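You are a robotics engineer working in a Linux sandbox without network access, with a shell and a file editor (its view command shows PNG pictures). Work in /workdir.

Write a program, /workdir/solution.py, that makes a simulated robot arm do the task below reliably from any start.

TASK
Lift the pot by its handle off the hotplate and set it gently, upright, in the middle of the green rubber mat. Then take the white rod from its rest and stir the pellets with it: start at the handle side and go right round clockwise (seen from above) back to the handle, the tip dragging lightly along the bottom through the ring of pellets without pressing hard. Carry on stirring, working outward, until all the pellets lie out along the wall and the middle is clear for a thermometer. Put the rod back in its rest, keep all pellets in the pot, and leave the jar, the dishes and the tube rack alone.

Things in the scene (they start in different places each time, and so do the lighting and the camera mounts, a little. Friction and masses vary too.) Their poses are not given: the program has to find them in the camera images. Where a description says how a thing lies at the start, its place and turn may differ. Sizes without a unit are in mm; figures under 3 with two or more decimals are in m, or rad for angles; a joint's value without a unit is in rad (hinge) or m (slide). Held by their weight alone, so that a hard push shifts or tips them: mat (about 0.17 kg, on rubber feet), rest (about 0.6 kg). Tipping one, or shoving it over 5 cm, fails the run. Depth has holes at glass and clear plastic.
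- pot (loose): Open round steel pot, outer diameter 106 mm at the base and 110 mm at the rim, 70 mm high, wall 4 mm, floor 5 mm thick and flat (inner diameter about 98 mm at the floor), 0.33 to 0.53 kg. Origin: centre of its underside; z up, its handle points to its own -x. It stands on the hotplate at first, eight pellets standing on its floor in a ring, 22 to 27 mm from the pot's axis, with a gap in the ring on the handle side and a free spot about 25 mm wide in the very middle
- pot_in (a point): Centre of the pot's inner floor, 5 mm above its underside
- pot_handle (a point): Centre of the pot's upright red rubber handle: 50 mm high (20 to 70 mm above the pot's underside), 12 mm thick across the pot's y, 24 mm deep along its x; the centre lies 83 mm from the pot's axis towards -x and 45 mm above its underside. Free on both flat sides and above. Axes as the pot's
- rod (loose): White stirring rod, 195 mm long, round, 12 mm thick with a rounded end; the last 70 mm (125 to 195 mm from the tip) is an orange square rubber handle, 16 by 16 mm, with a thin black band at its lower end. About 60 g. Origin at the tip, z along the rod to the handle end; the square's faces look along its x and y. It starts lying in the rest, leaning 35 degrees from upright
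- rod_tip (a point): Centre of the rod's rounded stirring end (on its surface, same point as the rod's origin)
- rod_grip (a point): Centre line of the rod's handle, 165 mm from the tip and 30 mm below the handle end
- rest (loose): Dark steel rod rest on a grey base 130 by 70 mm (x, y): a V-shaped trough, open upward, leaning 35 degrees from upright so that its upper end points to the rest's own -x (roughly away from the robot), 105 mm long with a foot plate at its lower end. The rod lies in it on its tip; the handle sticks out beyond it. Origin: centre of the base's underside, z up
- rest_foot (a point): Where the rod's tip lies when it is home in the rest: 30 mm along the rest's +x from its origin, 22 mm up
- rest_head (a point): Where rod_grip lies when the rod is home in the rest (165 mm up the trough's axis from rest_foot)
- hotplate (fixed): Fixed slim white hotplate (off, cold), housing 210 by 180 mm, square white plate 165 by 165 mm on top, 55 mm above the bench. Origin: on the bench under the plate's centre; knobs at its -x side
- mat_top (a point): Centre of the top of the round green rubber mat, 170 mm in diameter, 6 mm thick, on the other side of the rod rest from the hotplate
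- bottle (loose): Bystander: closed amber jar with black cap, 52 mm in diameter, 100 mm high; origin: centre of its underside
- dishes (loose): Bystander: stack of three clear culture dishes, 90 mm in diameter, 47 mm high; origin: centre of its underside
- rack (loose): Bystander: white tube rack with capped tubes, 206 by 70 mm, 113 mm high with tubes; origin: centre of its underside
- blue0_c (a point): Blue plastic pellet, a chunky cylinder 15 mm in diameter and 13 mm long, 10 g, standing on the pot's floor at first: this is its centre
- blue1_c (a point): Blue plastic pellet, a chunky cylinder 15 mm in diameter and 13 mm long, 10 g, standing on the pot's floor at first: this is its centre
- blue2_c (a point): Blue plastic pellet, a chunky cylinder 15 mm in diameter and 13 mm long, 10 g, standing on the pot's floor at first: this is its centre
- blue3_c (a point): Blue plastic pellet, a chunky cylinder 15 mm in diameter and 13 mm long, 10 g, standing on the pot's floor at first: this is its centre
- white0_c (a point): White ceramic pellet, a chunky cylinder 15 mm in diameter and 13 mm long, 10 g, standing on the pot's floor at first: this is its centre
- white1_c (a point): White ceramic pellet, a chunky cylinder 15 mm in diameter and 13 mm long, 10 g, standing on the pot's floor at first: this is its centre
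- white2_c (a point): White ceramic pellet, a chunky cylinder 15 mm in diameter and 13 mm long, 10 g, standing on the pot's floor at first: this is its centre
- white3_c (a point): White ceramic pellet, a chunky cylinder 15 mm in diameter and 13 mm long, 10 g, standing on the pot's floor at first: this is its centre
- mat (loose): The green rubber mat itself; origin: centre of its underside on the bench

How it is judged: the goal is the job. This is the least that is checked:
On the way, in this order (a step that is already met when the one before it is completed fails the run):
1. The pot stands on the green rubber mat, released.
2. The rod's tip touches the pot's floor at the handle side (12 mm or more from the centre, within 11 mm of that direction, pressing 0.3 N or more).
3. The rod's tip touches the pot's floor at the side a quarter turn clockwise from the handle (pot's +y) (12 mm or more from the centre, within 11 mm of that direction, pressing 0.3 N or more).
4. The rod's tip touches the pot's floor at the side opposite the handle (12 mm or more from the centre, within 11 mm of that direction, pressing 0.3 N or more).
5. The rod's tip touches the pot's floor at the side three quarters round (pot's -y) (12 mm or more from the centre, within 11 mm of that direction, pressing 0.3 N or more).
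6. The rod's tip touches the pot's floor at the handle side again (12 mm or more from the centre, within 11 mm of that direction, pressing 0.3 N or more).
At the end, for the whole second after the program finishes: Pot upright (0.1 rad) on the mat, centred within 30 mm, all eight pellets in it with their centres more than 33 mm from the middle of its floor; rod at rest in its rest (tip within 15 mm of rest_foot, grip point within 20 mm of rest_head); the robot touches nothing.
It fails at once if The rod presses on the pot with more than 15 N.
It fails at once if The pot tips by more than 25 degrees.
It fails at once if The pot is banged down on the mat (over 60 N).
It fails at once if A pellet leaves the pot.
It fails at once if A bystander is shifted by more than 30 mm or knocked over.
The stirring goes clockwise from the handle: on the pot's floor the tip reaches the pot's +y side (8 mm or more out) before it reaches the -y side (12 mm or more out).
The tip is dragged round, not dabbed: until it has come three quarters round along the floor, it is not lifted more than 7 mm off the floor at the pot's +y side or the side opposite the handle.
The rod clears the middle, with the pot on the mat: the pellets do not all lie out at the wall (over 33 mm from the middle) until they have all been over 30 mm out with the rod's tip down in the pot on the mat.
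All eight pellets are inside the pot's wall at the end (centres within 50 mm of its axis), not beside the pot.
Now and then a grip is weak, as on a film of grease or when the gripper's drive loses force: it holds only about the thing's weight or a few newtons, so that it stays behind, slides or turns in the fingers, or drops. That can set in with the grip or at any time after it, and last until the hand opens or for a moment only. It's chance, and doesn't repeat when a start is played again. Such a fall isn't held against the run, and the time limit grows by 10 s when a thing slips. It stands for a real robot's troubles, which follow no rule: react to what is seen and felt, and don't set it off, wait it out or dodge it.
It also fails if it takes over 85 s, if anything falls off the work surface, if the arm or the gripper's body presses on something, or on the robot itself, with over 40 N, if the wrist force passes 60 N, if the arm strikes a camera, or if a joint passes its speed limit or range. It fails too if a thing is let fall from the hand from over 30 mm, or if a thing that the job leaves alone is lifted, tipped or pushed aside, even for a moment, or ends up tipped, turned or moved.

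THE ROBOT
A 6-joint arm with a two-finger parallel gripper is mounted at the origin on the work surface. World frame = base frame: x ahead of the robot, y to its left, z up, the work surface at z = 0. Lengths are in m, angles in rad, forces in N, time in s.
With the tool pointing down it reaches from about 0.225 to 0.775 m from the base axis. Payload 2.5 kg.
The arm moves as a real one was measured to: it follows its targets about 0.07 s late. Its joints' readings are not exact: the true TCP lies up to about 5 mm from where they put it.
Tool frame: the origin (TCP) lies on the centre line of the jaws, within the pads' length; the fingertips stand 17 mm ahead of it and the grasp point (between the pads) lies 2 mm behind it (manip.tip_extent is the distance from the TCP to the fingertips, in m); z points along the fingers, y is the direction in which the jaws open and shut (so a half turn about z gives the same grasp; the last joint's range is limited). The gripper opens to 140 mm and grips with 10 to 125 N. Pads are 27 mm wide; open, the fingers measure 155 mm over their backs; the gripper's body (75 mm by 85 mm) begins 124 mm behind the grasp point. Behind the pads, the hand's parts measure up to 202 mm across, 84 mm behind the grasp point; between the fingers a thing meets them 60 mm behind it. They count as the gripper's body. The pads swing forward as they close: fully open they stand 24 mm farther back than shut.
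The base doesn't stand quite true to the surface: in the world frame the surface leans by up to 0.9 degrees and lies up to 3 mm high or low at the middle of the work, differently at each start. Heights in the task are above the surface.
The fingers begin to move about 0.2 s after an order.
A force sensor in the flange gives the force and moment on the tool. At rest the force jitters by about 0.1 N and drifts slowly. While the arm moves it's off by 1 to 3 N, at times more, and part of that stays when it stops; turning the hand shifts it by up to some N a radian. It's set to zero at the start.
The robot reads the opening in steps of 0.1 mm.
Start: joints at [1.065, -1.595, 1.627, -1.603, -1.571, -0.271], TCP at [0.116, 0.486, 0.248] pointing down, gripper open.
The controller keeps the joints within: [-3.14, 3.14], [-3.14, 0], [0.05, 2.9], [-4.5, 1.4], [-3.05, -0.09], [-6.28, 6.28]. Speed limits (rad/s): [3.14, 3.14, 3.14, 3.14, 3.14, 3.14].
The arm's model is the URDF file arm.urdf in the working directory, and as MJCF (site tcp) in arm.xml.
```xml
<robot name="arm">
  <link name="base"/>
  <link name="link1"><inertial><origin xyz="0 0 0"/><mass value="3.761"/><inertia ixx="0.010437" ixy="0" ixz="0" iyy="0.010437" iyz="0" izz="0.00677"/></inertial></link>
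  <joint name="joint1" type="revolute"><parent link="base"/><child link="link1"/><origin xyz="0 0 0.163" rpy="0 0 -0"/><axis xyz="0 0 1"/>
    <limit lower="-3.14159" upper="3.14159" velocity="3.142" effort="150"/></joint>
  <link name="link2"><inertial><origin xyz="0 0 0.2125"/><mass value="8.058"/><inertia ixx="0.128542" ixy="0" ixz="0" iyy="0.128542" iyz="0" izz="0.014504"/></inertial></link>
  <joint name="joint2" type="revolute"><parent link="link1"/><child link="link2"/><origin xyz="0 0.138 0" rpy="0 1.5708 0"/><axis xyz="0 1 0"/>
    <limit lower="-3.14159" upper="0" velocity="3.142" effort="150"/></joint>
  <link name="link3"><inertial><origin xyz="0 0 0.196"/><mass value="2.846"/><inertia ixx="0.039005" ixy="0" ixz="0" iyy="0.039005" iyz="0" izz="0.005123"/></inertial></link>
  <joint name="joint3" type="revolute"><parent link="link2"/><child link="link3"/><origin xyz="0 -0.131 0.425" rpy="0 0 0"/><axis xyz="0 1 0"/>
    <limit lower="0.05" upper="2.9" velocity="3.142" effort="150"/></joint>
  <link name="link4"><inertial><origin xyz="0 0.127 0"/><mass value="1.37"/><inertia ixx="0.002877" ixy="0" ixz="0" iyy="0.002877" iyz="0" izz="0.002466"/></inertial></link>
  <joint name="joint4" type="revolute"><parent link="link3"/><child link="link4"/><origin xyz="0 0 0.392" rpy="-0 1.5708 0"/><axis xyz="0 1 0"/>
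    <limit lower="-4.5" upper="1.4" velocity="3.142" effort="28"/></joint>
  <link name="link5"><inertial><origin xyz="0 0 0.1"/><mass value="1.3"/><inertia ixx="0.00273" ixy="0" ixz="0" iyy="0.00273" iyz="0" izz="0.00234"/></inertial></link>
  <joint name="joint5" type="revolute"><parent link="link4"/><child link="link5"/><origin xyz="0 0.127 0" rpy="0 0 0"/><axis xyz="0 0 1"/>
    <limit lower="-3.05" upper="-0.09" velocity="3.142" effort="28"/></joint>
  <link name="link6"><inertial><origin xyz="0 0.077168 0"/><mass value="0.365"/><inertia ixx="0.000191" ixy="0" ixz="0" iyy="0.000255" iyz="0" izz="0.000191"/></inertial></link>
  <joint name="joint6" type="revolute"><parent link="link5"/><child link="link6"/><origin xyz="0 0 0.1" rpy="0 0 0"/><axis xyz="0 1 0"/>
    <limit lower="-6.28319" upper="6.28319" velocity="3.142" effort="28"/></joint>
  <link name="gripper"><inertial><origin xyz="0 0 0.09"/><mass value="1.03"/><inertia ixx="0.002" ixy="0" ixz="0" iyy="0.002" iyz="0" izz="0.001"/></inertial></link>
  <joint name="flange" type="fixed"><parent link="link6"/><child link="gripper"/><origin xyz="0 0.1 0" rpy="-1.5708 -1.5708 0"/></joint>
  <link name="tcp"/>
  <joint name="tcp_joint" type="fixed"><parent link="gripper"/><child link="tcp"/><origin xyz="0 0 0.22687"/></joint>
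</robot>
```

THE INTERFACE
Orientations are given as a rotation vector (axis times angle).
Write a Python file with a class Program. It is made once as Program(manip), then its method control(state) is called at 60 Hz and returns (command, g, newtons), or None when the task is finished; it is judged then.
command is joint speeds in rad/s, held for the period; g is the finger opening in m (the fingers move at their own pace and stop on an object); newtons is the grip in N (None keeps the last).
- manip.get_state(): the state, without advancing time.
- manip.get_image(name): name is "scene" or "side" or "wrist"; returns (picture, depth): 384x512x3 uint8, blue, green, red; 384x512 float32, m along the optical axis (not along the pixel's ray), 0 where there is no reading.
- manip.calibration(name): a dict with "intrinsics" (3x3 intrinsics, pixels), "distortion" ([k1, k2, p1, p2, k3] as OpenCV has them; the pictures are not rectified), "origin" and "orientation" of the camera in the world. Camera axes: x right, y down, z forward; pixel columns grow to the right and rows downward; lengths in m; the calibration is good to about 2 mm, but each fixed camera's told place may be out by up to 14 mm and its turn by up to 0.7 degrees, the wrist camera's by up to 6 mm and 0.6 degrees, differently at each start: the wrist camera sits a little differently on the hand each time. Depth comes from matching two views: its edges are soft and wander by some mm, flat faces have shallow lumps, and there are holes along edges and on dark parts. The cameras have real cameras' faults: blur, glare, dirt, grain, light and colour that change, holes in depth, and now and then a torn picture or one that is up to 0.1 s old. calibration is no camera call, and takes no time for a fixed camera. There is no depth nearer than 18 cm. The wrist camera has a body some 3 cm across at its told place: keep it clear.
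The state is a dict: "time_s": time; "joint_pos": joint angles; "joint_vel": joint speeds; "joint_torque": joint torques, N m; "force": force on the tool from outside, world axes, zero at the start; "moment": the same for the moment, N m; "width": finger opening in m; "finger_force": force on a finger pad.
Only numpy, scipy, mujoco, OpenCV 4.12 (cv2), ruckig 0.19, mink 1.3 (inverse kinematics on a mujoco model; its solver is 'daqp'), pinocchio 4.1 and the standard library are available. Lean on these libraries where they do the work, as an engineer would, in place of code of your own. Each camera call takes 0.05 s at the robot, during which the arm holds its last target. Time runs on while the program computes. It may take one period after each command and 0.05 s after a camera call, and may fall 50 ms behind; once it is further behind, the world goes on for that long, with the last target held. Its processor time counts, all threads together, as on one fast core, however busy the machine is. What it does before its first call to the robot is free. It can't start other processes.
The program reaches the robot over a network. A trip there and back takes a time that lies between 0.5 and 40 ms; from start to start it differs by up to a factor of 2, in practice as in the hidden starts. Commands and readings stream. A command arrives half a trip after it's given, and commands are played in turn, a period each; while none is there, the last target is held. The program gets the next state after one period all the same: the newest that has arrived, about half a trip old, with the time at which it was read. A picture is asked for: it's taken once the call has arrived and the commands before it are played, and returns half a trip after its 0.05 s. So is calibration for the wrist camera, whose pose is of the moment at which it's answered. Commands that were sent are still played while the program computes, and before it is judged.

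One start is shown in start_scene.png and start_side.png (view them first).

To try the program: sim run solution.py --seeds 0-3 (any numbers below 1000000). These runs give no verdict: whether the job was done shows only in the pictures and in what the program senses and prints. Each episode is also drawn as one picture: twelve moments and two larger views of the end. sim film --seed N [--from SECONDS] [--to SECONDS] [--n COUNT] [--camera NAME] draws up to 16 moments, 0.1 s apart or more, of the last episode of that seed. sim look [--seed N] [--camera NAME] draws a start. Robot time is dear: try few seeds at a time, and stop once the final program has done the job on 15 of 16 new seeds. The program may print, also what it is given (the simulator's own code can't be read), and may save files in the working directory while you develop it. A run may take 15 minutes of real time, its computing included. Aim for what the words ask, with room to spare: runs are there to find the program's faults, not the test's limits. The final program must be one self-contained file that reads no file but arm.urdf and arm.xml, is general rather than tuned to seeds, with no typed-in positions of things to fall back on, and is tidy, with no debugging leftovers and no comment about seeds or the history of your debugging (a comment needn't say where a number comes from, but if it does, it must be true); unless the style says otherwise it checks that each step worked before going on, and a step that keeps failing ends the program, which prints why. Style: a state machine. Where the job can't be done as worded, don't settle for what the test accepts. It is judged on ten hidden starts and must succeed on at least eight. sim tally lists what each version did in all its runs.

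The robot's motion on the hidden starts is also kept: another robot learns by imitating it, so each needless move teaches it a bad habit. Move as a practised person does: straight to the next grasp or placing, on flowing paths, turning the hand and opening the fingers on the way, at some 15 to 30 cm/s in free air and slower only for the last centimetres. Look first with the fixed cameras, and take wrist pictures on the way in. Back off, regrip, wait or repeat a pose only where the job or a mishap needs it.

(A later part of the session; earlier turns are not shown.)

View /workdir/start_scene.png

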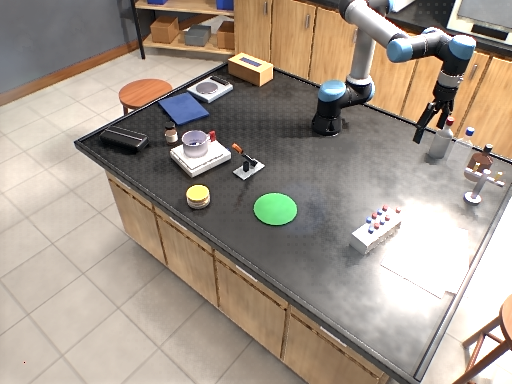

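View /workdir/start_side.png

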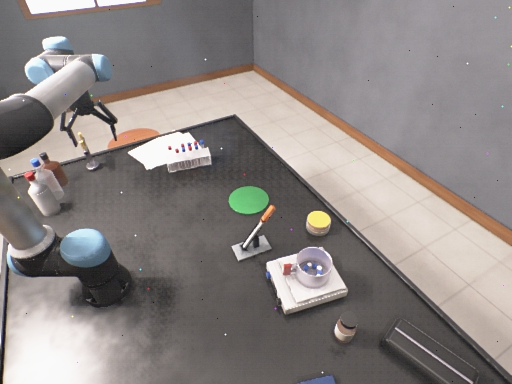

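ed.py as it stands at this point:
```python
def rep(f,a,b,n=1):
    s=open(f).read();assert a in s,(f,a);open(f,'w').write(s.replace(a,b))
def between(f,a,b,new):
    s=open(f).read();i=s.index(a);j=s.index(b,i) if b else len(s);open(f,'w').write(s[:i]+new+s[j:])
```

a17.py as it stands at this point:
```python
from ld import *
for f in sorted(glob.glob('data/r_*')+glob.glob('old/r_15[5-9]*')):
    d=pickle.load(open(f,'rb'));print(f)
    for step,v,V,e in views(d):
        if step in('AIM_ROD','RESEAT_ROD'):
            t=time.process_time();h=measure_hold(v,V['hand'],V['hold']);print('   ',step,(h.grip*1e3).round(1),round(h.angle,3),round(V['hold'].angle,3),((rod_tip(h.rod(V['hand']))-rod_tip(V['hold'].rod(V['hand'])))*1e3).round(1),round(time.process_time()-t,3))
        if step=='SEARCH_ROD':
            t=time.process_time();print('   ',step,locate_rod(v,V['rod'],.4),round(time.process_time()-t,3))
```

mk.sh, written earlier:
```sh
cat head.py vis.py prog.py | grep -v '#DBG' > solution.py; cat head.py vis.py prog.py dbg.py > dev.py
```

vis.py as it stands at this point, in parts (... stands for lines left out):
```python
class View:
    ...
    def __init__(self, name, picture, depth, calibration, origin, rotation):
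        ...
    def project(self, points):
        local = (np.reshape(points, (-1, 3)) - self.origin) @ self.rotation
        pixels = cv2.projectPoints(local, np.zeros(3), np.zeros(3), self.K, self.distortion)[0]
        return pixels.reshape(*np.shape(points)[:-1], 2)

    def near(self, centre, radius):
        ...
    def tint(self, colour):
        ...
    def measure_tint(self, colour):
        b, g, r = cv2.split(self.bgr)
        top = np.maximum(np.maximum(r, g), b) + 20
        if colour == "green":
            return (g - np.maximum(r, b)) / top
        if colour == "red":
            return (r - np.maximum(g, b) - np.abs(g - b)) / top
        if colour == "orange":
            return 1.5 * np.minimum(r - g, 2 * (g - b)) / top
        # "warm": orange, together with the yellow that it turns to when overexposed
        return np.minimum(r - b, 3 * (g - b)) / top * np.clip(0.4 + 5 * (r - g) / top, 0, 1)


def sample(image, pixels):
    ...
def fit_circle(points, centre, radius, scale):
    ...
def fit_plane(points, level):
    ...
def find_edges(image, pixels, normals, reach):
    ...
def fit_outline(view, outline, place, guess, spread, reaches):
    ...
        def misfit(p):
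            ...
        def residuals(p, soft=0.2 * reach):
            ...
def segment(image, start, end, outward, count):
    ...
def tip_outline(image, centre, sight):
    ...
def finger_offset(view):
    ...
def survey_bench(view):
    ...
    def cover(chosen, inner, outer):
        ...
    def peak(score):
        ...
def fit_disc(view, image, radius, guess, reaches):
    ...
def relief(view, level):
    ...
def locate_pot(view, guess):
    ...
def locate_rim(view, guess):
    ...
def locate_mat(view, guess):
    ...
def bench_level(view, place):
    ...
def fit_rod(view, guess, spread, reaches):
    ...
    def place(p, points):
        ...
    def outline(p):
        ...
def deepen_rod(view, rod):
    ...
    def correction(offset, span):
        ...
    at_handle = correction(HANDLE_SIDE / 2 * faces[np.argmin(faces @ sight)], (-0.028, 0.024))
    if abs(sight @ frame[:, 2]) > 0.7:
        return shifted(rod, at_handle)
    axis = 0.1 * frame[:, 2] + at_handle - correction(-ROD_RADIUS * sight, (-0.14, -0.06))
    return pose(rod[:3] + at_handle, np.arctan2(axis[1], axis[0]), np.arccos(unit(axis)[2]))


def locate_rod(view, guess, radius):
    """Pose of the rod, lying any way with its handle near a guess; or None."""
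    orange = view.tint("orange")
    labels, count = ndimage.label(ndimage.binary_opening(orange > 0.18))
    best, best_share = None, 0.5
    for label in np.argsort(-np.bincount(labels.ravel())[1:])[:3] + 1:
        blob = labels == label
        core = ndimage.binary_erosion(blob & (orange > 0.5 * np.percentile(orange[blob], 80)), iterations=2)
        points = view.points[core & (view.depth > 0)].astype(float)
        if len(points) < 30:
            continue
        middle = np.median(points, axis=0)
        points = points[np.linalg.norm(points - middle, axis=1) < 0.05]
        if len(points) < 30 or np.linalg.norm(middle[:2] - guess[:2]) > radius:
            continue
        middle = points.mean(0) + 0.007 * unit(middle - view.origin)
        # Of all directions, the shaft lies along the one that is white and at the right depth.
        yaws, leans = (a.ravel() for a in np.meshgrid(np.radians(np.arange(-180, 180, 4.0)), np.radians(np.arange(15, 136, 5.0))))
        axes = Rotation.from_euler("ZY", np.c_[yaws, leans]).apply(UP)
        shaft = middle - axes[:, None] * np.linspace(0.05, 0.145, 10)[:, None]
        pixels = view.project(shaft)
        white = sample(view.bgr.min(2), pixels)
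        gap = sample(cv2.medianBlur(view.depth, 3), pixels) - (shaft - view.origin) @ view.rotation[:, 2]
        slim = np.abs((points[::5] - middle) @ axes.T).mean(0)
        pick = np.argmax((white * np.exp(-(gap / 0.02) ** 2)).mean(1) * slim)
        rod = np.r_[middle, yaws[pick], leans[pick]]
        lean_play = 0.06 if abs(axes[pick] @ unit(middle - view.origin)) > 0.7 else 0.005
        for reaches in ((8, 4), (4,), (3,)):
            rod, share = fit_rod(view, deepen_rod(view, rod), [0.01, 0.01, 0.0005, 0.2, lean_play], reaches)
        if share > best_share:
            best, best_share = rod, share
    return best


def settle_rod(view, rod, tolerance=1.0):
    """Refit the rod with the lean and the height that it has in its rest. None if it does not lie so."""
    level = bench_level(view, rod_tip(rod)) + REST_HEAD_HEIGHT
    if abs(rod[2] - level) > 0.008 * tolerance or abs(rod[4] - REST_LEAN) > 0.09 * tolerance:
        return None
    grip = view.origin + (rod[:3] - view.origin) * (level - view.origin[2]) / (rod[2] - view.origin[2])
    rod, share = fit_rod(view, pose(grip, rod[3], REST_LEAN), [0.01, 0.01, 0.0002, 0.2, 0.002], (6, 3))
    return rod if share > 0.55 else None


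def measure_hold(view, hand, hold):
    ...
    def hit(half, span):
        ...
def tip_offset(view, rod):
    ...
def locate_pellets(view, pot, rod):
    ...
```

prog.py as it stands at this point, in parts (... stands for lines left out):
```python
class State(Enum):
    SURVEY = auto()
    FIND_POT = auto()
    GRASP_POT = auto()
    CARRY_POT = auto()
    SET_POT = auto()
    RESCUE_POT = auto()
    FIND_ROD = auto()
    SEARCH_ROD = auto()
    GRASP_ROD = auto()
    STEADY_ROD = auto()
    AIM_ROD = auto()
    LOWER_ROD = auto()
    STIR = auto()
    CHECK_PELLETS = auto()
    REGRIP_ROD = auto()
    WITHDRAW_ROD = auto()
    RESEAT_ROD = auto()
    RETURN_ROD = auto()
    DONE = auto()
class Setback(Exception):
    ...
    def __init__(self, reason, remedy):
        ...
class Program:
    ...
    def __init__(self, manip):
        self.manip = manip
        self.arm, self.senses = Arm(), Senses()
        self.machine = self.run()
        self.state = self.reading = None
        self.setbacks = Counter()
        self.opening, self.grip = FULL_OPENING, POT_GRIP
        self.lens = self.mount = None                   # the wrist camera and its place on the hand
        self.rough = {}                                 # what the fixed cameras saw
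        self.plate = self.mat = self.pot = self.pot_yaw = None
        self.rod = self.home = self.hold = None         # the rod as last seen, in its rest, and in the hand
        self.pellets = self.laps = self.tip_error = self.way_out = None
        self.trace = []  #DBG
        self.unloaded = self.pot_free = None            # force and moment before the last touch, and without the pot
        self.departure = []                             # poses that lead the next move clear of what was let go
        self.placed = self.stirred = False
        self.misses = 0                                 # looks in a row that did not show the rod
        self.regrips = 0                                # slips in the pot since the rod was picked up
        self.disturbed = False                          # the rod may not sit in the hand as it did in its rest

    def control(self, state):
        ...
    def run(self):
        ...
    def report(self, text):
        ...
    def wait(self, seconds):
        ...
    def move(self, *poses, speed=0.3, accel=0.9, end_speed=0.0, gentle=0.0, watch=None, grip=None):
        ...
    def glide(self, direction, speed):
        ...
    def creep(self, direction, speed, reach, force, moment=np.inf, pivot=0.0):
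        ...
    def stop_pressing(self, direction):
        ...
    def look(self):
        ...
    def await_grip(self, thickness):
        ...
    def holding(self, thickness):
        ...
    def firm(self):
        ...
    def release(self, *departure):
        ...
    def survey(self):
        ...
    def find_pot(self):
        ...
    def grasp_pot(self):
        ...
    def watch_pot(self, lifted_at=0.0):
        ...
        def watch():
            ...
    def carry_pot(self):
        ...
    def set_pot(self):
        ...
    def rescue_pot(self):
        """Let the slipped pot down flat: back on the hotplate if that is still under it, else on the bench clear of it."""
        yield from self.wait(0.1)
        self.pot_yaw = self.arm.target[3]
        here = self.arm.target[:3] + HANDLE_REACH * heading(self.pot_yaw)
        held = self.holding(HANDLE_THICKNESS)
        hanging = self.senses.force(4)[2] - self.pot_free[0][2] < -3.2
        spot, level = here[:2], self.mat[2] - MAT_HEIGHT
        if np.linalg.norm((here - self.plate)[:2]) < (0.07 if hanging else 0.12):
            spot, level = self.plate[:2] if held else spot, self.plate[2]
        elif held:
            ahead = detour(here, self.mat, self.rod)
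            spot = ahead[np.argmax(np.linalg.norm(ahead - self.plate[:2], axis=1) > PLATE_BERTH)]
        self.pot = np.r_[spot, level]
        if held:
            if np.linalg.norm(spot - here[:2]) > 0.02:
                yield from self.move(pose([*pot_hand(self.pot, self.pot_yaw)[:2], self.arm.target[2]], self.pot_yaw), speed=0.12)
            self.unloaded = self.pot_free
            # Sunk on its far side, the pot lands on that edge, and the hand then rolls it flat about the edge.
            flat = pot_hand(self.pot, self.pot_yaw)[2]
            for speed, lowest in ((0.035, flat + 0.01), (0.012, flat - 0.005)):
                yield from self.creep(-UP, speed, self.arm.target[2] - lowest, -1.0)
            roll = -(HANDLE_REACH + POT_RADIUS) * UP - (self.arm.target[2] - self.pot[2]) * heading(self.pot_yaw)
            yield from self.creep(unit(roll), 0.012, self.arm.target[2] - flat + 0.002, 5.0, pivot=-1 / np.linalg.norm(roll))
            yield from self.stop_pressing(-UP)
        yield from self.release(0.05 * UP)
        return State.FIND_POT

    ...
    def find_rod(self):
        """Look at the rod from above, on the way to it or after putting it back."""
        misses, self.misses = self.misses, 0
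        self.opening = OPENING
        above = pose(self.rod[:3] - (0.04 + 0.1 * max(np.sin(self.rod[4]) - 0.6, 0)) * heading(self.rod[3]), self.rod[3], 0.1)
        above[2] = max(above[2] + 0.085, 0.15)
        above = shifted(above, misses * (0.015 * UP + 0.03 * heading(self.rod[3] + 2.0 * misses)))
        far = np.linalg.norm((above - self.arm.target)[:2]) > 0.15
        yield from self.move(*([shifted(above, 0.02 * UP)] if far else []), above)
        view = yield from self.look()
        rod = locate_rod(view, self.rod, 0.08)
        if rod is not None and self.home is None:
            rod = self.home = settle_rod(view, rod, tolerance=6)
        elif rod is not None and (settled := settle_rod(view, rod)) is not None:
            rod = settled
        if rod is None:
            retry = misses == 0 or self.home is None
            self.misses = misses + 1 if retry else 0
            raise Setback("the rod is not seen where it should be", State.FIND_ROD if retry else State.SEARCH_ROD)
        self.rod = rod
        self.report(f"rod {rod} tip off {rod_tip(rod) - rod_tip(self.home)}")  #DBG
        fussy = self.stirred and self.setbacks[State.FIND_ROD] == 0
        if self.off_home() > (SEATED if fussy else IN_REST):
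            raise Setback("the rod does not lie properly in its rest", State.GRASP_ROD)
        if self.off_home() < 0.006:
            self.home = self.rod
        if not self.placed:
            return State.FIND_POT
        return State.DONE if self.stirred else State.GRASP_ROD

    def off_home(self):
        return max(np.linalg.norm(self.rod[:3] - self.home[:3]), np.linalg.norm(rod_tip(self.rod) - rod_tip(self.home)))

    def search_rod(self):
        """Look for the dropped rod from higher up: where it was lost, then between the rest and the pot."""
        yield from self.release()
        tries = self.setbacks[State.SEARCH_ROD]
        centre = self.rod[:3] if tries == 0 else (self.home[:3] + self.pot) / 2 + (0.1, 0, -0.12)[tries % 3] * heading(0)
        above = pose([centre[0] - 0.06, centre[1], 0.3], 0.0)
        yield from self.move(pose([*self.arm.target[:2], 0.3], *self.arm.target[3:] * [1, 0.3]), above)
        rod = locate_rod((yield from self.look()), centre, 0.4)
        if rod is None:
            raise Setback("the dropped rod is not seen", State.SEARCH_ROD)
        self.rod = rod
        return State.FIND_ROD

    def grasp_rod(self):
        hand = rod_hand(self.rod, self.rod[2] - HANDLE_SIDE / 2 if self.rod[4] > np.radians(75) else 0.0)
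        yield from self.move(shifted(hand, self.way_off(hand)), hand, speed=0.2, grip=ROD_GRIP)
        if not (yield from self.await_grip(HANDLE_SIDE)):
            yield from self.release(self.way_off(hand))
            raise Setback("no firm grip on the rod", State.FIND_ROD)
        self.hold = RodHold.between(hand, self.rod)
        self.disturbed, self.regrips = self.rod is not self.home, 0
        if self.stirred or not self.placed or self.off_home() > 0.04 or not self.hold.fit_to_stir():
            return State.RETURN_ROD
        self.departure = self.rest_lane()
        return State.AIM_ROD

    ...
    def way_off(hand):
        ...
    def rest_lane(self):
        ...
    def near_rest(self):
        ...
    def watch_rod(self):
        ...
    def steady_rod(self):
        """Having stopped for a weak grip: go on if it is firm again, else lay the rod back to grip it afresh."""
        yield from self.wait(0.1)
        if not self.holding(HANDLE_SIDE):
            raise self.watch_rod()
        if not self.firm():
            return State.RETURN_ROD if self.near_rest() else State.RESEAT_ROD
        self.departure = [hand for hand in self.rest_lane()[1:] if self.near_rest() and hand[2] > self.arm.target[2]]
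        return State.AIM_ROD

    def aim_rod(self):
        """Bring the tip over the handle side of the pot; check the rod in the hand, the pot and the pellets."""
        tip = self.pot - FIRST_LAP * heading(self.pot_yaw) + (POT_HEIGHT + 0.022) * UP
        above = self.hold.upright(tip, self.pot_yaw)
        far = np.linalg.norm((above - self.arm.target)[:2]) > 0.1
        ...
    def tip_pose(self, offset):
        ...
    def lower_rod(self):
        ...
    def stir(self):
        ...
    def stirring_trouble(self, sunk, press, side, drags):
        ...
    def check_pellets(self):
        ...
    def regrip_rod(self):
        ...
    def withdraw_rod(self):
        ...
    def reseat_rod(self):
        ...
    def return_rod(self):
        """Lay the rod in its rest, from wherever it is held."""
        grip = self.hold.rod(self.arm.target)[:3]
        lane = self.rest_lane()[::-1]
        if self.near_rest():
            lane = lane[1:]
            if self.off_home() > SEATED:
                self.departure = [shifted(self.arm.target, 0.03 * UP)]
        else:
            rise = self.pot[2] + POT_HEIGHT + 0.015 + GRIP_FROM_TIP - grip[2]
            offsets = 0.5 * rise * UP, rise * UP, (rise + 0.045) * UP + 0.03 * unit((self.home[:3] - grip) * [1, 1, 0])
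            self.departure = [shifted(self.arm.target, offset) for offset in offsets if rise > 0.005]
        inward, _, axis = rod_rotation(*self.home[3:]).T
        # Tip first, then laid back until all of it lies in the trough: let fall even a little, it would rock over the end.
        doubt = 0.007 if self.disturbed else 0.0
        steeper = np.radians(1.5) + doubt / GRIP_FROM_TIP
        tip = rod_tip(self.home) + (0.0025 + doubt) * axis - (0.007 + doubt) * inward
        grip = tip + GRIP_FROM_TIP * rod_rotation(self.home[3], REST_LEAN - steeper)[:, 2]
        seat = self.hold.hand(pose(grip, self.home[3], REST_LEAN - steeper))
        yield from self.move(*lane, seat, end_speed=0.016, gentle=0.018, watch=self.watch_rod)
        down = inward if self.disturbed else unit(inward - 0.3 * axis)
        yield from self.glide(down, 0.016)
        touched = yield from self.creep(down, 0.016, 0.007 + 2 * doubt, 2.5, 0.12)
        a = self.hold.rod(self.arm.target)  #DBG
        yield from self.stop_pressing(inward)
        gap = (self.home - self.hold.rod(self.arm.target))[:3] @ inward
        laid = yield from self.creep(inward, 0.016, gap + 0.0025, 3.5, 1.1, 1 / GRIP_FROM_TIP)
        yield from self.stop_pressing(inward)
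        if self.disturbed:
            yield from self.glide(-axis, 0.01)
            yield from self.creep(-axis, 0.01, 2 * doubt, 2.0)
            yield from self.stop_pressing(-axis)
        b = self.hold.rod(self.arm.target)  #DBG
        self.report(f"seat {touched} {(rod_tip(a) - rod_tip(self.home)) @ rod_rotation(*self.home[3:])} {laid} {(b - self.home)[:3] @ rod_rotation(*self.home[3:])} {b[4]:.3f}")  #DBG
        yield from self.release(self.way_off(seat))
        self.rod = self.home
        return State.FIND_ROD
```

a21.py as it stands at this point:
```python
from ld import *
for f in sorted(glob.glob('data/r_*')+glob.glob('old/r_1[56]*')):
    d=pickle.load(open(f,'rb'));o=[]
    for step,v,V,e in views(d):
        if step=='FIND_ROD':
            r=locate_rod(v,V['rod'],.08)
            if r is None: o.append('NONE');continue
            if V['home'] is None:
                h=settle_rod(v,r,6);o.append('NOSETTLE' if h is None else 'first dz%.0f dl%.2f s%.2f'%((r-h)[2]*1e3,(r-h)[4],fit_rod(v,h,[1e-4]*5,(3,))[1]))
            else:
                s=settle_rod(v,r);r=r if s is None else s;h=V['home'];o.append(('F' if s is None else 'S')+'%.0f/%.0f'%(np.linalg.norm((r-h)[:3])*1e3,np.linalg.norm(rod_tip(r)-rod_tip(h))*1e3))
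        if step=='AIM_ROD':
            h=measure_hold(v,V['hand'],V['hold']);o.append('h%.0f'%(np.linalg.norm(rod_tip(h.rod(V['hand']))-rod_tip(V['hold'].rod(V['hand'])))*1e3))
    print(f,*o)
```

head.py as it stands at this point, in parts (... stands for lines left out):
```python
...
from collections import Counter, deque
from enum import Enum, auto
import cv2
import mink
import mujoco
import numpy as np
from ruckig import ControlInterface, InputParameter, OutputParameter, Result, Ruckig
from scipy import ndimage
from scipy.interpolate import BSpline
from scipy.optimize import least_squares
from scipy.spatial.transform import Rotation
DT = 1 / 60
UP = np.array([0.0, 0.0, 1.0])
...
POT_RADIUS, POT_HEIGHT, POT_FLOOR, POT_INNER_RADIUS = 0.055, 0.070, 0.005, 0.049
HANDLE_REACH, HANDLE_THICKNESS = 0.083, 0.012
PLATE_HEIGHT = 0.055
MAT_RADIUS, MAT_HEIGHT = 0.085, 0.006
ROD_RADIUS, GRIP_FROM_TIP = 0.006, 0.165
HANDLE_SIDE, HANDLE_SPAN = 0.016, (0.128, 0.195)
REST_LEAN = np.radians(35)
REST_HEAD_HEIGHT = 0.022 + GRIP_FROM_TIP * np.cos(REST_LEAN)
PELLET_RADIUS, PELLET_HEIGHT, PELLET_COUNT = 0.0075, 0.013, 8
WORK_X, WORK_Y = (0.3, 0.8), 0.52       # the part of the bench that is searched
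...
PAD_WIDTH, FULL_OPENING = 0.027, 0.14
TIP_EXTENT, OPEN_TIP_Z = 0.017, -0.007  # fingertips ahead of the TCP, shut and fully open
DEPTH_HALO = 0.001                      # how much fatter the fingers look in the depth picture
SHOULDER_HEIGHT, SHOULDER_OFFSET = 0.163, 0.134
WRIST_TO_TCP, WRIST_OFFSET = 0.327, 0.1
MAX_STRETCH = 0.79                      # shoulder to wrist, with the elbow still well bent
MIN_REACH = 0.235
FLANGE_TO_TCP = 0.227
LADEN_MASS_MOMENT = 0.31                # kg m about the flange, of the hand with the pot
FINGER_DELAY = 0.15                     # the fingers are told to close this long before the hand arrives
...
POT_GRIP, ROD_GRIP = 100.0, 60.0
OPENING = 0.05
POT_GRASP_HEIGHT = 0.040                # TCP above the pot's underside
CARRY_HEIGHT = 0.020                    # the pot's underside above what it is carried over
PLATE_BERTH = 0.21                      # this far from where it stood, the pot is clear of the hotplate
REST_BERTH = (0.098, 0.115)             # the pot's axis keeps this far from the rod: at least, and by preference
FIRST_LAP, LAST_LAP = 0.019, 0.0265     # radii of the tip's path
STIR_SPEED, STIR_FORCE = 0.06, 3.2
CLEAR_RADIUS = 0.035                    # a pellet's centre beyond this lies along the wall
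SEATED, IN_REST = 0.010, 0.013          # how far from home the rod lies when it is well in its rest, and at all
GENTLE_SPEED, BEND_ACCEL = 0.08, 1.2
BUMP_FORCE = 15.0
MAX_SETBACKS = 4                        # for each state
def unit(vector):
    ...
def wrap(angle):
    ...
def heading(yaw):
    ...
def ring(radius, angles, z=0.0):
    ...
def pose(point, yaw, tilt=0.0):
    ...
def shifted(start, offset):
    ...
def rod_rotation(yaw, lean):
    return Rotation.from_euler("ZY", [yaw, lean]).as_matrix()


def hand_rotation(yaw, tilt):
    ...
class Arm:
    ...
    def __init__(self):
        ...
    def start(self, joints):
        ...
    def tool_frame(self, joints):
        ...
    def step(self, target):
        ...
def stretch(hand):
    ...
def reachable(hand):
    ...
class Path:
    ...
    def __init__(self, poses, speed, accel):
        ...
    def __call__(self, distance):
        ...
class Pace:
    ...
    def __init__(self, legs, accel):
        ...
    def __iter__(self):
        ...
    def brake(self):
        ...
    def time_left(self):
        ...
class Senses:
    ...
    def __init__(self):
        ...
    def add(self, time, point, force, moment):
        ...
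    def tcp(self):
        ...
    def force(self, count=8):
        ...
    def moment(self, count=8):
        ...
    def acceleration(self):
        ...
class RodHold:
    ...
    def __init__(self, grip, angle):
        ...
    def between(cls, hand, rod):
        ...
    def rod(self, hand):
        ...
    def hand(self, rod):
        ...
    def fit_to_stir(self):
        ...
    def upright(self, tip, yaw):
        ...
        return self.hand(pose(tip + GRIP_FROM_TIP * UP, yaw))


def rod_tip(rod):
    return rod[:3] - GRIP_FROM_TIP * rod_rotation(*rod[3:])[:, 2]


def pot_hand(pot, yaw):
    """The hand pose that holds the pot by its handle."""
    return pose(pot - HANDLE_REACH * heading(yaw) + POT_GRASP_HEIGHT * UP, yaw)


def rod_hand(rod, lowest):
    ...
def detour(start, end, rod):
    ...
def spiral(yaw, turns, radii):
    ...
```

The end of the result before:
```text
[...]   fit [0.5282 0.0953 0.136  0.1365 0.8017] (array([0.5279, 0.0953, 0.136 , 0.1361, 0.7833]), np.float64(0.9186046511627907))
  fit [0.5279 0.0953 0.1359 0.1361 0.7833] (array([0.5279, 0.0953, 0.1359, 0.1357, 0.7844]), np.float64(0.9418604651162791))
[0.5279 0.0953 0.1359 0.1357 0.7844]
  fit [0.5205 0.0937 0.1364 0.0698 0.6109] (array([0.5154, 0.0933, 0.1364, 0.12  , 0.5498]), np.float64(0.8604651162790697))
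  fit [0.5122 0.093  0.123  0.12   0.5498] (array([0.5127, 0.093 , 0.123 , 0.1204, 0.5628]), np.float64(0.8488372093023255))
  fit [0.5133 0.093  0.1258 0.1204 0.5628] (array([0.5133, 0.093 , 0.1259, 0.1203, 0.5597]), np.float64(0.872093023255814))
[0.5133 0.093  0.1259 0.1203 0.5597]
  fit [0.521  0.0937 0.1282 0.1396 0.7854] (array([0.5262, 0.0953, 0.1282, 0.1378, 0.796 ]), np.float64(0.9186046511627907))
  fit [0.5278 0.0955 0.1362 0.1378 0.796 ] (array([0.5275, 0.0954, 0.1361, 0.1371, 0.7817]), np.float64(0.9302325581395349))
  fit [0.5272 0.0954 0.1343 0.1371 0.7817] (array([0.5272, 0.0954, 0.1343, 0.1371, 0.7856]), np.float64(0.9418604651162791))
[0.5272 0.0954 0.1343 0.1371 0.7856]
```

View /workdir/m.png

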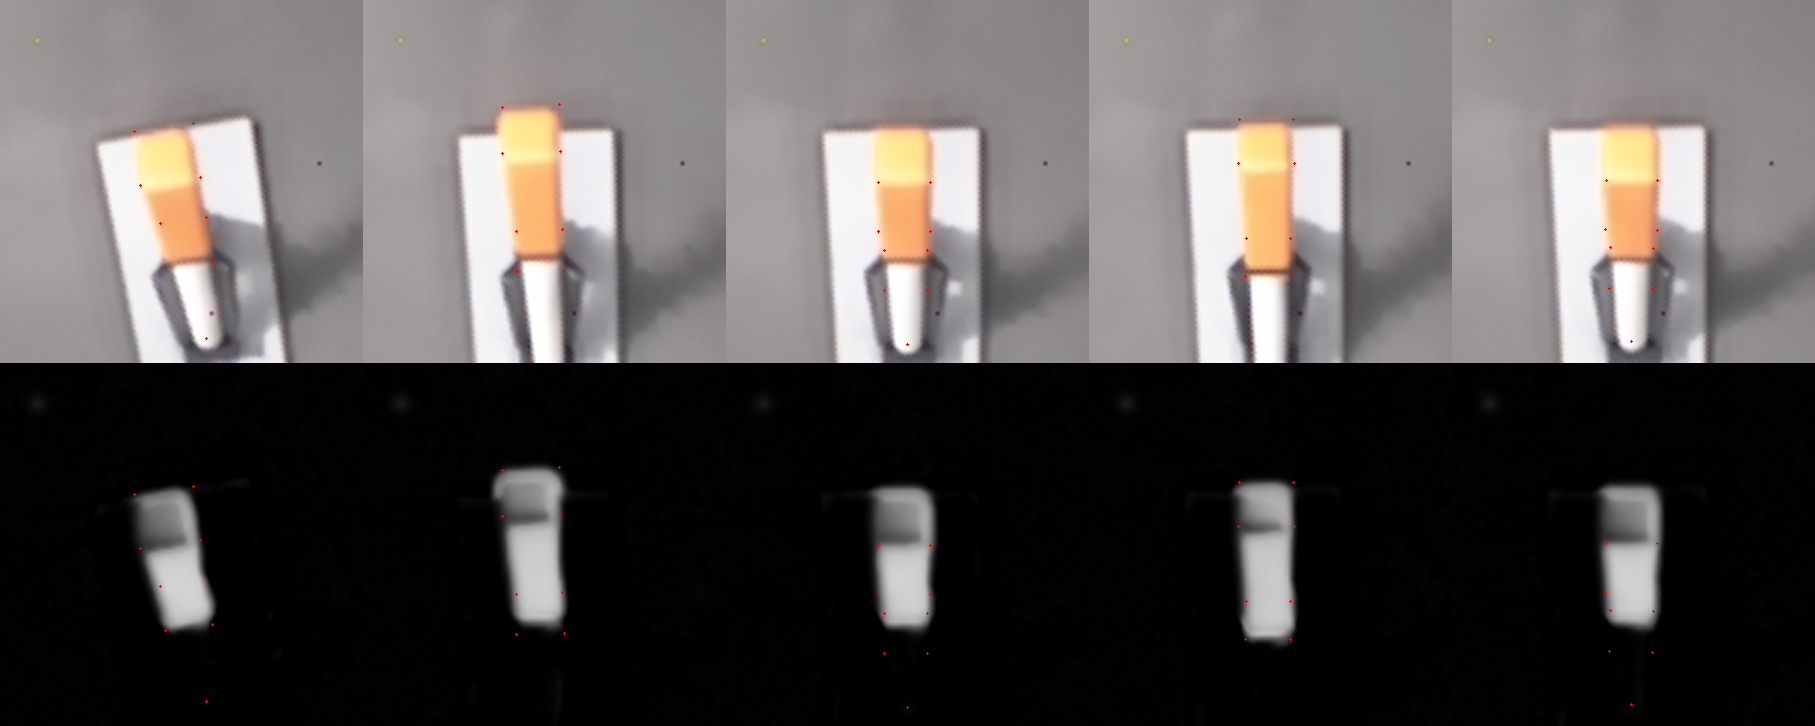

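```bash
cd /workdir; python - <<'E'
from ed import *
rep('vis.py','np.clip(0.4 + 5 * (r - g) / top, 0, 1)','np.clip(0.7 + 3 * (r - g) / top, 0, 1)')
between('vis.py','def locate_rod','def settle_rod','''def find_handles(view):
    """The points of the largest orange patches."""
    warm = view.tint("warm")
    labels, _ = ndimage.label(ndimage.binary_opening(view.tint("orange") > 0.18))
    sizes = np.bincount(labels.ravel())[1:]
    for label in np.argsort(-sizes)[:3] + 1:
        seed = (labels == label) & (view.depth > 0)
        if seed.sum() < 40:
            continue
        patch = cv2.dilate(np.uint8(seed), np.ones((41, 41))) & (warm > 0.45 * np.percentile(warm[seed], 80))
        points = view.points[cv2.erode(patch, np.ones((3, 3))) & (view.depth > 0) > 0].astype(float)
        points = points[np.linalg.norm(points - np.median(view.points[seed], axis=0), axis=1) < 0.06]
        if len(points) >= 30:
            yield points


def locate_rod(view, guess, radius):
    """Pose of the rod, lying any way with its handle near a guess; or None."""
    yaws, leans = (a.ravel() for a in np.meshgrid(np.radians(np.arange(-180, 180, 4.0)), np.radians(np.arange(15, 136, 5.0))))
    axes = Rotation.from_euler("ZY", np.c_[yaws, leans]).apply(UP)
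    best, best_share = None, 0.55
    for points in find_handles(view):
        middle = points.mean(0)
        sight = unit(middle - view.origin)
        middle += 0.007 * sight
        if np.linalg.norm(middle[:2] - guess[:2]) > radius:
            continue
        # Of all directions, the shaft lies along the one that is white, at the right depth and in line with the handle.
        shaft = middle - axes[:, None] * np.linspace(0.05, 0.145, 10)[:, None]
        pixels = view.project(shaft)
        white = sample(view.bgr.min(2), pixels)
        gap = sample(cv2.medianBlur(view.depth, 3), pixels) - (shaft - view.origin) @ view.rotation[:, 2]
        in_line = np.abs((points[::5] - middle) @ axes.T).mean(0)
        pick = np.argmax((white * np.exp(-(gap / 0.02) ** 2)).mean(1) * in_line)
        lean_play = 0.06 if abs(axes[pick] @ sight) > 0.7 else 0.005
        for along in (0.0, 0.012, -0.012):
            rod = pose(middle + along * axes[pick], yaws[pick], leans[pick])
            for reaches in ((8, 4), (4,), (3,)):
                rod, share = fit_rod(view, deepen_rod(view, rod), [0.01, 0.01, 0.0005, 0.2, lean_play], reaches)
            if share > best_share:
                best, best_share = rod, share
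            if best_share > 0.9:
                return best
    return best


''')
rep('prog.py','gap + 0.0025, 3.5','gap + 0.003 + 0.6 * doubt * self.firm(), 3.5')
between('prog.py','''        yield from self.wait(0.1)
        if not self.holding(HANDLE_SIDE):
            raise self.watch_rod()
        if not self.firm():''','        self.departure = [hand for','''        yield from self.wait(0.1)
        if not self.holding(HANDLE_SIDE):
            raise self.watch_rod()
        back = self.grasp - self.arm.target
        distance = np.linalg.norm(back[:3])
        if not self.firm() and distance < 0.045:
            # The rod may not have come along at all, so the hand feels its way back to where it took it.
            self.unloaded = self.senses.force(3), self.senses.moment(3)
            yield from self.creep(unit(back[:3]), 0.03, distance, 2.0, 0.6, back[4] / distance)
            yield from self.release(self.way_off(self.grasp))
            return State.FIND_ROD
        if not self.firm():
            return State.RETURN_ROD if self.near_rest() else State.RESEAT_ROD
''')
rep('prog.py','''        self.hold = RodHold.between(hand, self.rod)
''','''        self.grasp, self.hold = hand, RodHold.between(hand, self.rod)
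''')
rep('prog.py','''        self.pellets = self.laps''','''        self.grasp = None                               # the hand pose in which the rod was taken
        self.pellets = self.laps''')
E
sh mk.sh; sed -i "s/r=locate_rod(v,V\['rod'\],.08)$/t=time.process_time();r=locate_rod(v,V['rod'],.08);o.append('[%.2f]'%(time.process_time()-t))/" a21.py; python a21.py; python a17.py | grep SEARCH
```

```text
data/r_164899053.pkl [0.40] first dz5 dl-0.01 s0.78 h0 [0.28] S2/2
data/r_165003128.pkl [0.38] first dz-1 dl0.00 s0.84 h9 h4 [0.38] S2/1
data/r_165108479.pkl [0.38] first dz4 dl0.08 s0.78 [0.39] S1/1 h6 h6 [0.39] S1/2
data/r_165281009.pkl [0.18] first dz3 dl-0.01 s0.97 h0 h13 [0.17] S7/6 [0.21] S2/2 [0.21] F18/24 [0.22] S2/3 [0.22] F19/25
old/r_151577503.pkl [0.18] first dz-2 dl0.01 s0.93 h6 h6 [0.18] F22/29
old/r_154164505.pkl [0.41] first dz-0 dl-0.00 s0.85 h4 [0.37] S4/4
old/r_154172778.pkl [0.16] first dz-1 dl0.00 s0.99 h0 [0.39] S3/3
old/r_154203543.pkl [0.17] first dz-0 dl0.01 s0.88 h4 [0.39] S5/5
old/r_154269725.pkl [0.17] first dz-0 dl-0.00 s0.93 h0 [0.16] S3/3
old/r_155253589.pkl [0.27] first dz-1 dl0.01 s0.88 h0 [0.28] S1/1
old/r_155264089.pkl [0.38] first dz4 dl-0.01 s0.93 h0 [0.27] S0/0
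old/r_155264767.pkl [0.17] first dz3 dl-0.01 s0.97 h4 [0.17] S1/1
old/r_155331330.pkl [0.18] first dz-4 dl-0.00 s0.91 h0 [0.17] S5/5
old/r_156402742.pkl [0.16] first dz1 dl-0.00 s0.95 [0.67] F304/244 [0.65] F303/243
old/r_157146395.pkl [0.17] first dz-1 dl-0.00 s0.94 h0 [0.17] F21/27 h23 [0.22] F21/27 h21 [0.21] F21/28 h18 [0.23] S1/1 h4 [0.18] S1/1
old/r_158001123.pkl [0.17] first dz2 dl-0.01 s0.93 h4 h4 h4 h4
old/r_159349846.pkl [0.19] first dz4 dl-0.01 s0.98 h0
old/r_159514707.pkl [0.22] first dz1 dl-0.00 s0.95 h0 [0.18] S1/1 h6 [0.18] S3/3
old/r_159584385.pkl [0.18] first dz-0 dl-0.02 s0.91 h0 [0.49] F176/98 [0.17] F21/28 [0.21] F23/29 [0.20] F23/29
old/r_159704320.pkl [0.17] first dz-0 dl0.00 s0.93 [0.66] F212/90 [0.38] F21/28 h4 [0.01] NONE
old/r_160916441.pkl [0.16] first dz3 dl-0.01 s0.91 h0 [0.47] F318/416 [0.17] S1/1 h4 [0.18] S1/0
old/r_160934860.pkl [0.17] first dz0 dl-0.00 s0.95 [0.66] F201/54 [0.12] S1/1 h9 [0.18] S1/2
old/r_161015437.pkl [0.12] first dz-0 dl-0.02 s0.92 h6 [0.49] F183/101 [0.49] F182/98 [0.17] S1/1
old/r_162042573.pkl [0.28] first dz0 dl-0.00 s0.92 h0 [0.29] S1/0
old/r_162101696.pkl [0.18] first dz0 dl-0.00 s0.99 [0.19] S1/1 h4 [0.18] S2/2
old/r_162137792.pkl [0.13] first dz-0 dl-0.02 s0.90 h0 [0.49] F154/107 [0.18] S1/1 h0 [0.19] S1/0
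old/r_162239769.pkl [0.39] first dz5 dl0.08 s0.80 h6 [0.39] S1/1 [0.18] F21/30 [0.22] F20/29 [0.21] F21/30
old/r_163386523.pkl [0.21] first dz3 dl-0.00 s0.98 [0.15] first dz4 dl-0.01 s0.99 [0.14] first dz4 dl-0.01 s0.98 [0.18] first dz3 dl-0.01 s0.98
old/r_163656328.pkl [0.20] first dz3 dl-0.00 s0.97 h0 [0.39] S2/2
old/r_163671714.pkl [0.17] first dz-3 dl-0.00 s0.86 [0.19] F22/28 h0 [0.24] S2/2
old/r_163750765.pkl [0.38] first dz6 dl0.08 s0.80 h20 [0.39] S3/4 h10 [0.39] S3/3
    SEARCH_ROD [0.5631 0.2478 0.0393 2.4904 2.1954] 0.168
    SEARCH_ROD [0.5614 0.2479 0.039  2.5016 2.1902] 0.175
    SEARCH_ROD [0.5634 0.2483 0.0384 2.4902 2.191 ] 0.336
    SEARCH_ROD [0.5635 0.2476 0.0391 2.4805 2.1773] 0.336
    SEARCH_ROD [0.5492 0.2574 0.0305 2.5099 2.0475] 0.179
    SEARCH_ROD [ 0.4581  0.2408  0.0188 -2.712   2.0778] 0.162
    SEARCH_ROD [ 0.4763  0.2384  0.0568 -2.0863  0.6375] 0.171
    SEARCH_ROD [ 0.4602  0.2406  0.0196 -2.7197  2.0784] 0.282
    SEARCH_ROD None 0.179
    SEARCH_ROD [ 0.735   0.0959  0.0152 -0.5334  1.5367] 0.755
    SEARCH_ROD [0.722  0.0919 0.0143 0.0523 1.5566] 0.282
    SEARCH_ROD [ 0.7055 -0.0362  0.0293 -0.2618  2.1835] 0.569
    SEARCH_ROD [ 0.7248 -0.0423  0.0166 -0.2667  2.1552] 0.278
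    SEARCH_ROD None 0.008
    SEARCH_ROD [ 0.7068 -0.0335  0.0297 -0.3503  2.3416] 0.654
```

```bash
cd /workdir; python - <<'E'
from ed import *
between('vis.py','        local = (np.reshape(points','    def near','''        """Pixels of points, by OpenCV's lens model; cv2.projectPoints spends most of its time on derivatives."""
        local = (points - self.origin) @ self.rotation
        x, y = local[..., 0] / local[..., 2], local[..., 1] / local[..., 2]
        k1, k2, p1, p2, k3 = self.distortion
        r2 = x * x + y * y
        gain = 1 + r2 * (k1 + r2 * (k2 + r2 * k3)) + 2 * (p1 * y + p2 * x)
        return np.stack([x * gain + p2 * r2, y * gain + p1 * r2], -1) * self.K.diagonal()[:2] + self.K[:2, 2]

''')
rep('head.py','''    return Rotation.from_euler("ZY", [yaw, lean]).as_matrix()''','''    cy, sy, cl, sl = np.cos(yaw), np.sin(yaw), np.cos(lean), np.sin(lean)
    return np.array([[cy * cl, -sy, cy * sl], [sy * cl, cy, sy * sl], [-sl, 0.0, cl]])''')
rep('vis.py','''        for along in (0.0, 0.012, -0.012):
            rod = pose(middle + along * axes[pick], yaws[pick], leans[pick])''','''        for along, lean in ((0.0, 0.0), (0.012, 0.09), (-0.012, 0.0)):
            rod = pose(middle + along * axes[pick], yaws[pick], leans[pick] + lean)''')
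rep('vis.py','best_share > 0.9:','best_share > 0.93:')
rep('vis.py','''    axes = Rotation.from_euler("ZY", np.c_[yaws, leans]).apply(UP)''','''    axes = ring(np.sin(leans), yaws) + np.cos(leans)[:, None] * UP''')
rep('vis.py','''    labels, _ = ndimage.label(ndimage.binary_opening(view.tint("orange") > 0.18))
''','''    _, labels = cv2.connectedComponents(cv2.morphologyEx(np.uint8(view.tint("orange") > 0.18), cv2.MORPH_OPEN, None))
''')
between('prog.py','    def off_home','    def search_rod','''    def off_home(self):
        """How far the rod's tip is from home. It is hard to see, but in rocking it moves 1.7 times as far as the grip."""
        return max(1.7 * np.linalg.norm(self.rod[:3] - self.home[:3]), np.linalg.norm(rod_tip(self.rod) - rod_tip(self.home)))

''')
rep('prog.py','''        elif rod is not None and (settled := settle_rod(view, rod)) is not None:
            rod = settled
''','''        elif rod is not None:
            settled = settle_rod(view, rod)
            if settled is not None and off_home(settled, self.home) < SEATED:
                rod = settled
''')
between('prog.py','    def off_home','    def search_rod','')
rep('prog.py','self.off_home()','off_home(self.rod, self.home)')
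rep('prog.py','self.home) < 0.006','self.home) < 0.008')
rep('prog.py','self.home) > 0.04','self.home) > 0.05')
rep('head.py','''def pot_hand''','''def off_home(rod, home):
    """How far the rod's tip is from home. The tip is hard to see, but in rocking it moves 1.7 times as far as the grip."""
    return max(1.7 * np.linalg.norm(rod[:3] - home[:3]), np.linalg.norm(rod_tip(rod) - rod_tip(home)))


def pot_hand''')
rep('head.py','@ rod_rotation(*rod[3:])[:, 2]\n\ndef off','') if 0 else None
E
sh mk.sh; sed -i "s/s=settle_rod(v,r);r=r if s is None else s;h=V\['home'\];/s=settle_rod(v,r);h=V['home'];o.append('l%.2f'%r[4]);s=None if s is None or off_home(s,h)>SEATED else s;r=r if s is None else s;/" a21.py; python a21.py
```

```text
data/r_164899053.pkl [0.38] first dz3 dl-0.01 s0.83 h0 [0.27] l0.61 S2/2
data/r_165003128.pkl [0.37] first dz-1 dl0.00 s0.84 h9 h4 [0.37] l0.64 S2/1
data/r_165108479.pkl [0.37] first dz-1 dl0.07 s0.78 [0.37] l0.67 S1/1 h6 h6 [0.37] l0.68 S1/2
data/r_165281009.pkl [0.16] first dz3 dl-0.01 s0.97 h0 h13 [0.36] l0.70 F6/10 [0.16] l0.62 S2/2 [0.19] l0.78 F18/24 [0.20] l0.61 S2/3 [0.20] l0.79 F19/25
old/r_151577503.pkl [0.16] first dz-2 dl0.01 s0.93 h6 h6 [0.38] l0.80 F22/29
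old/r_154164505.pkl [0.37] first dz-0 dl-0.00 s0.85 h4 [0.37] l0.67 S4/4
old/r_154172778.pkl [0.15] first dz-1 dl0.00 s0.99 h0 [0.36] l0.66 S3/3
old/r_154203543.pkl [0.16] first dz-0 dl0.01 s0.88 h4 [0.37] l0.69 S5/5
old/r_154269725.pkl [0.17] first dz-0 dl-0.00 s0.93 h0 [0.17] l0.64 S3/3
old/r_155253589.pkl [0.26] first dz-1 dl0.01 s0.88 h0 [0.27] l0.63 S1/1
old/r_155264089.pkl [0.37] first dz4 dl-0.01 s0.93 h0 [0.26] l0.60 S0/0
old/r_155264767.pkl [0.14] first dz3 dl-0.01 s0.97 h4 [0.16] l0.61 S1/1
old/r_155331330.pkl [0.16] first dz-4 dl-0.00 s0.91 h0 [0.15] l0.67 S5/5
old/r_156402742.pkl [0.17] first dz1 dl-0.00 s0.95 [0.67] l2.27 F302/248 [0.62] l2.27 F302/248
old/r_157146395.pkl [0.15] first dz-1 dl-0.00 s0.94 h0 [0.15] l0.79 F21/27 h23 [0.17] l0.79 F21/27 h21 [0.17] l0.79 F21/28 h18 [0.17] l0.63 S1/1 h4 [0.17] l0.63 S1/1
old/r_158001123.pkl [0.15] first dz2 dl-0.01 s0.93 h4 h4 h4 h4
old/r_159349846.pkl [0.16] first dz4 dl-0.01 s0.98 h0
old/r_159514707.pkl [0.21] first dz1 dl-0.00 s0.95 h0 [0.15] l0.63 S1/1 h6 [0.17] l0.61 S3/3
old/r_159584385.pkl [0.16] first dz-0 dl-0.02 s0.91 h0 [0.47] l1.53 F176/98 [0.36] l0.77 F21/28 [0.36] l0.76 F23/29 [0.36] l0.76 F23/29
old/r_159704320.pkl [0.15] first dz-0 dl0.00 s0.93 [0.64] l1.55 F212/90 [0.36] l0.79 F21/28 h4 [0.00] NONE
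old/r_160916441.pkl [0.29] first dz2 dl-0.01 s0.91 h0 [0.46] l1.56 F318/416 [0.15] l0.63 S1/1 h4 [0.39] l0.60 S1/0
old/r_160934860.pkl [0.14] first dz0 dl-0.00 s0.95 [0.63] l1.55 F201/54 [0.11] l0.61 S1/1 h9 [0.16] l0.62 S1/2
old/r_161015437.pkl [0.26] first dz-0 dl-0.02 s0.92 h6 [0.47] l1.54 F183/101 [0.47] l1.53 F182/98 [0.15] l0.59 S1/1
old/r_162042573.pkl [0.26] first dz0 dl-0.00 s0.92 h0 [0.25] l0.61 S1/0
old/r_162101696.pkl [0.14] first dz0 dl-0.00 s0.99 [0.18] l0.64 S1/1 h4 [0.18] l0.62 S2/2
old/r_162137792.pkl [0.11] first dz-0 dl-0.02 s0.90 h0 [0.46] l1.54 F154/107 [0.16] l0.61 S1/1 h0 [0.17] l0.61 S1/0
old/r_162239769.pkl [0.36] first dz-1 dl0.06 s0.79 h6 [0.35] l0.68 S1/1 [0.14] l0.81 F21/30 [0.17] l0.81 F20/29 [0.16] l0.81 F21/30
old/r_163386523.pkl [0.17] first dz3 dl-0.00 s0.98 [0.14] first dz4 dl-0.01 s0.99 [0.11] first dz4 dl-0.01 s0.98 [0.15] first dz3 dl-0.01 s0.98
old/r_163656328.pkl [0.35] first dz3 dl-0.00 s0.97 h0 [0.36] l0.63 S2/2
old/r_163671714.pkl [0.37] first dz-3 dl-0.00 s0.86 [0.38] l0.79 F22/28 h0 [0.16] l0.65 S2/2
old/r_163750765.pkl [0.36] first dz-0 dl0.06 s0.80 h20 [0.37] l0.69 S3/3 h10 [0.37] l0.68 S3/3
```

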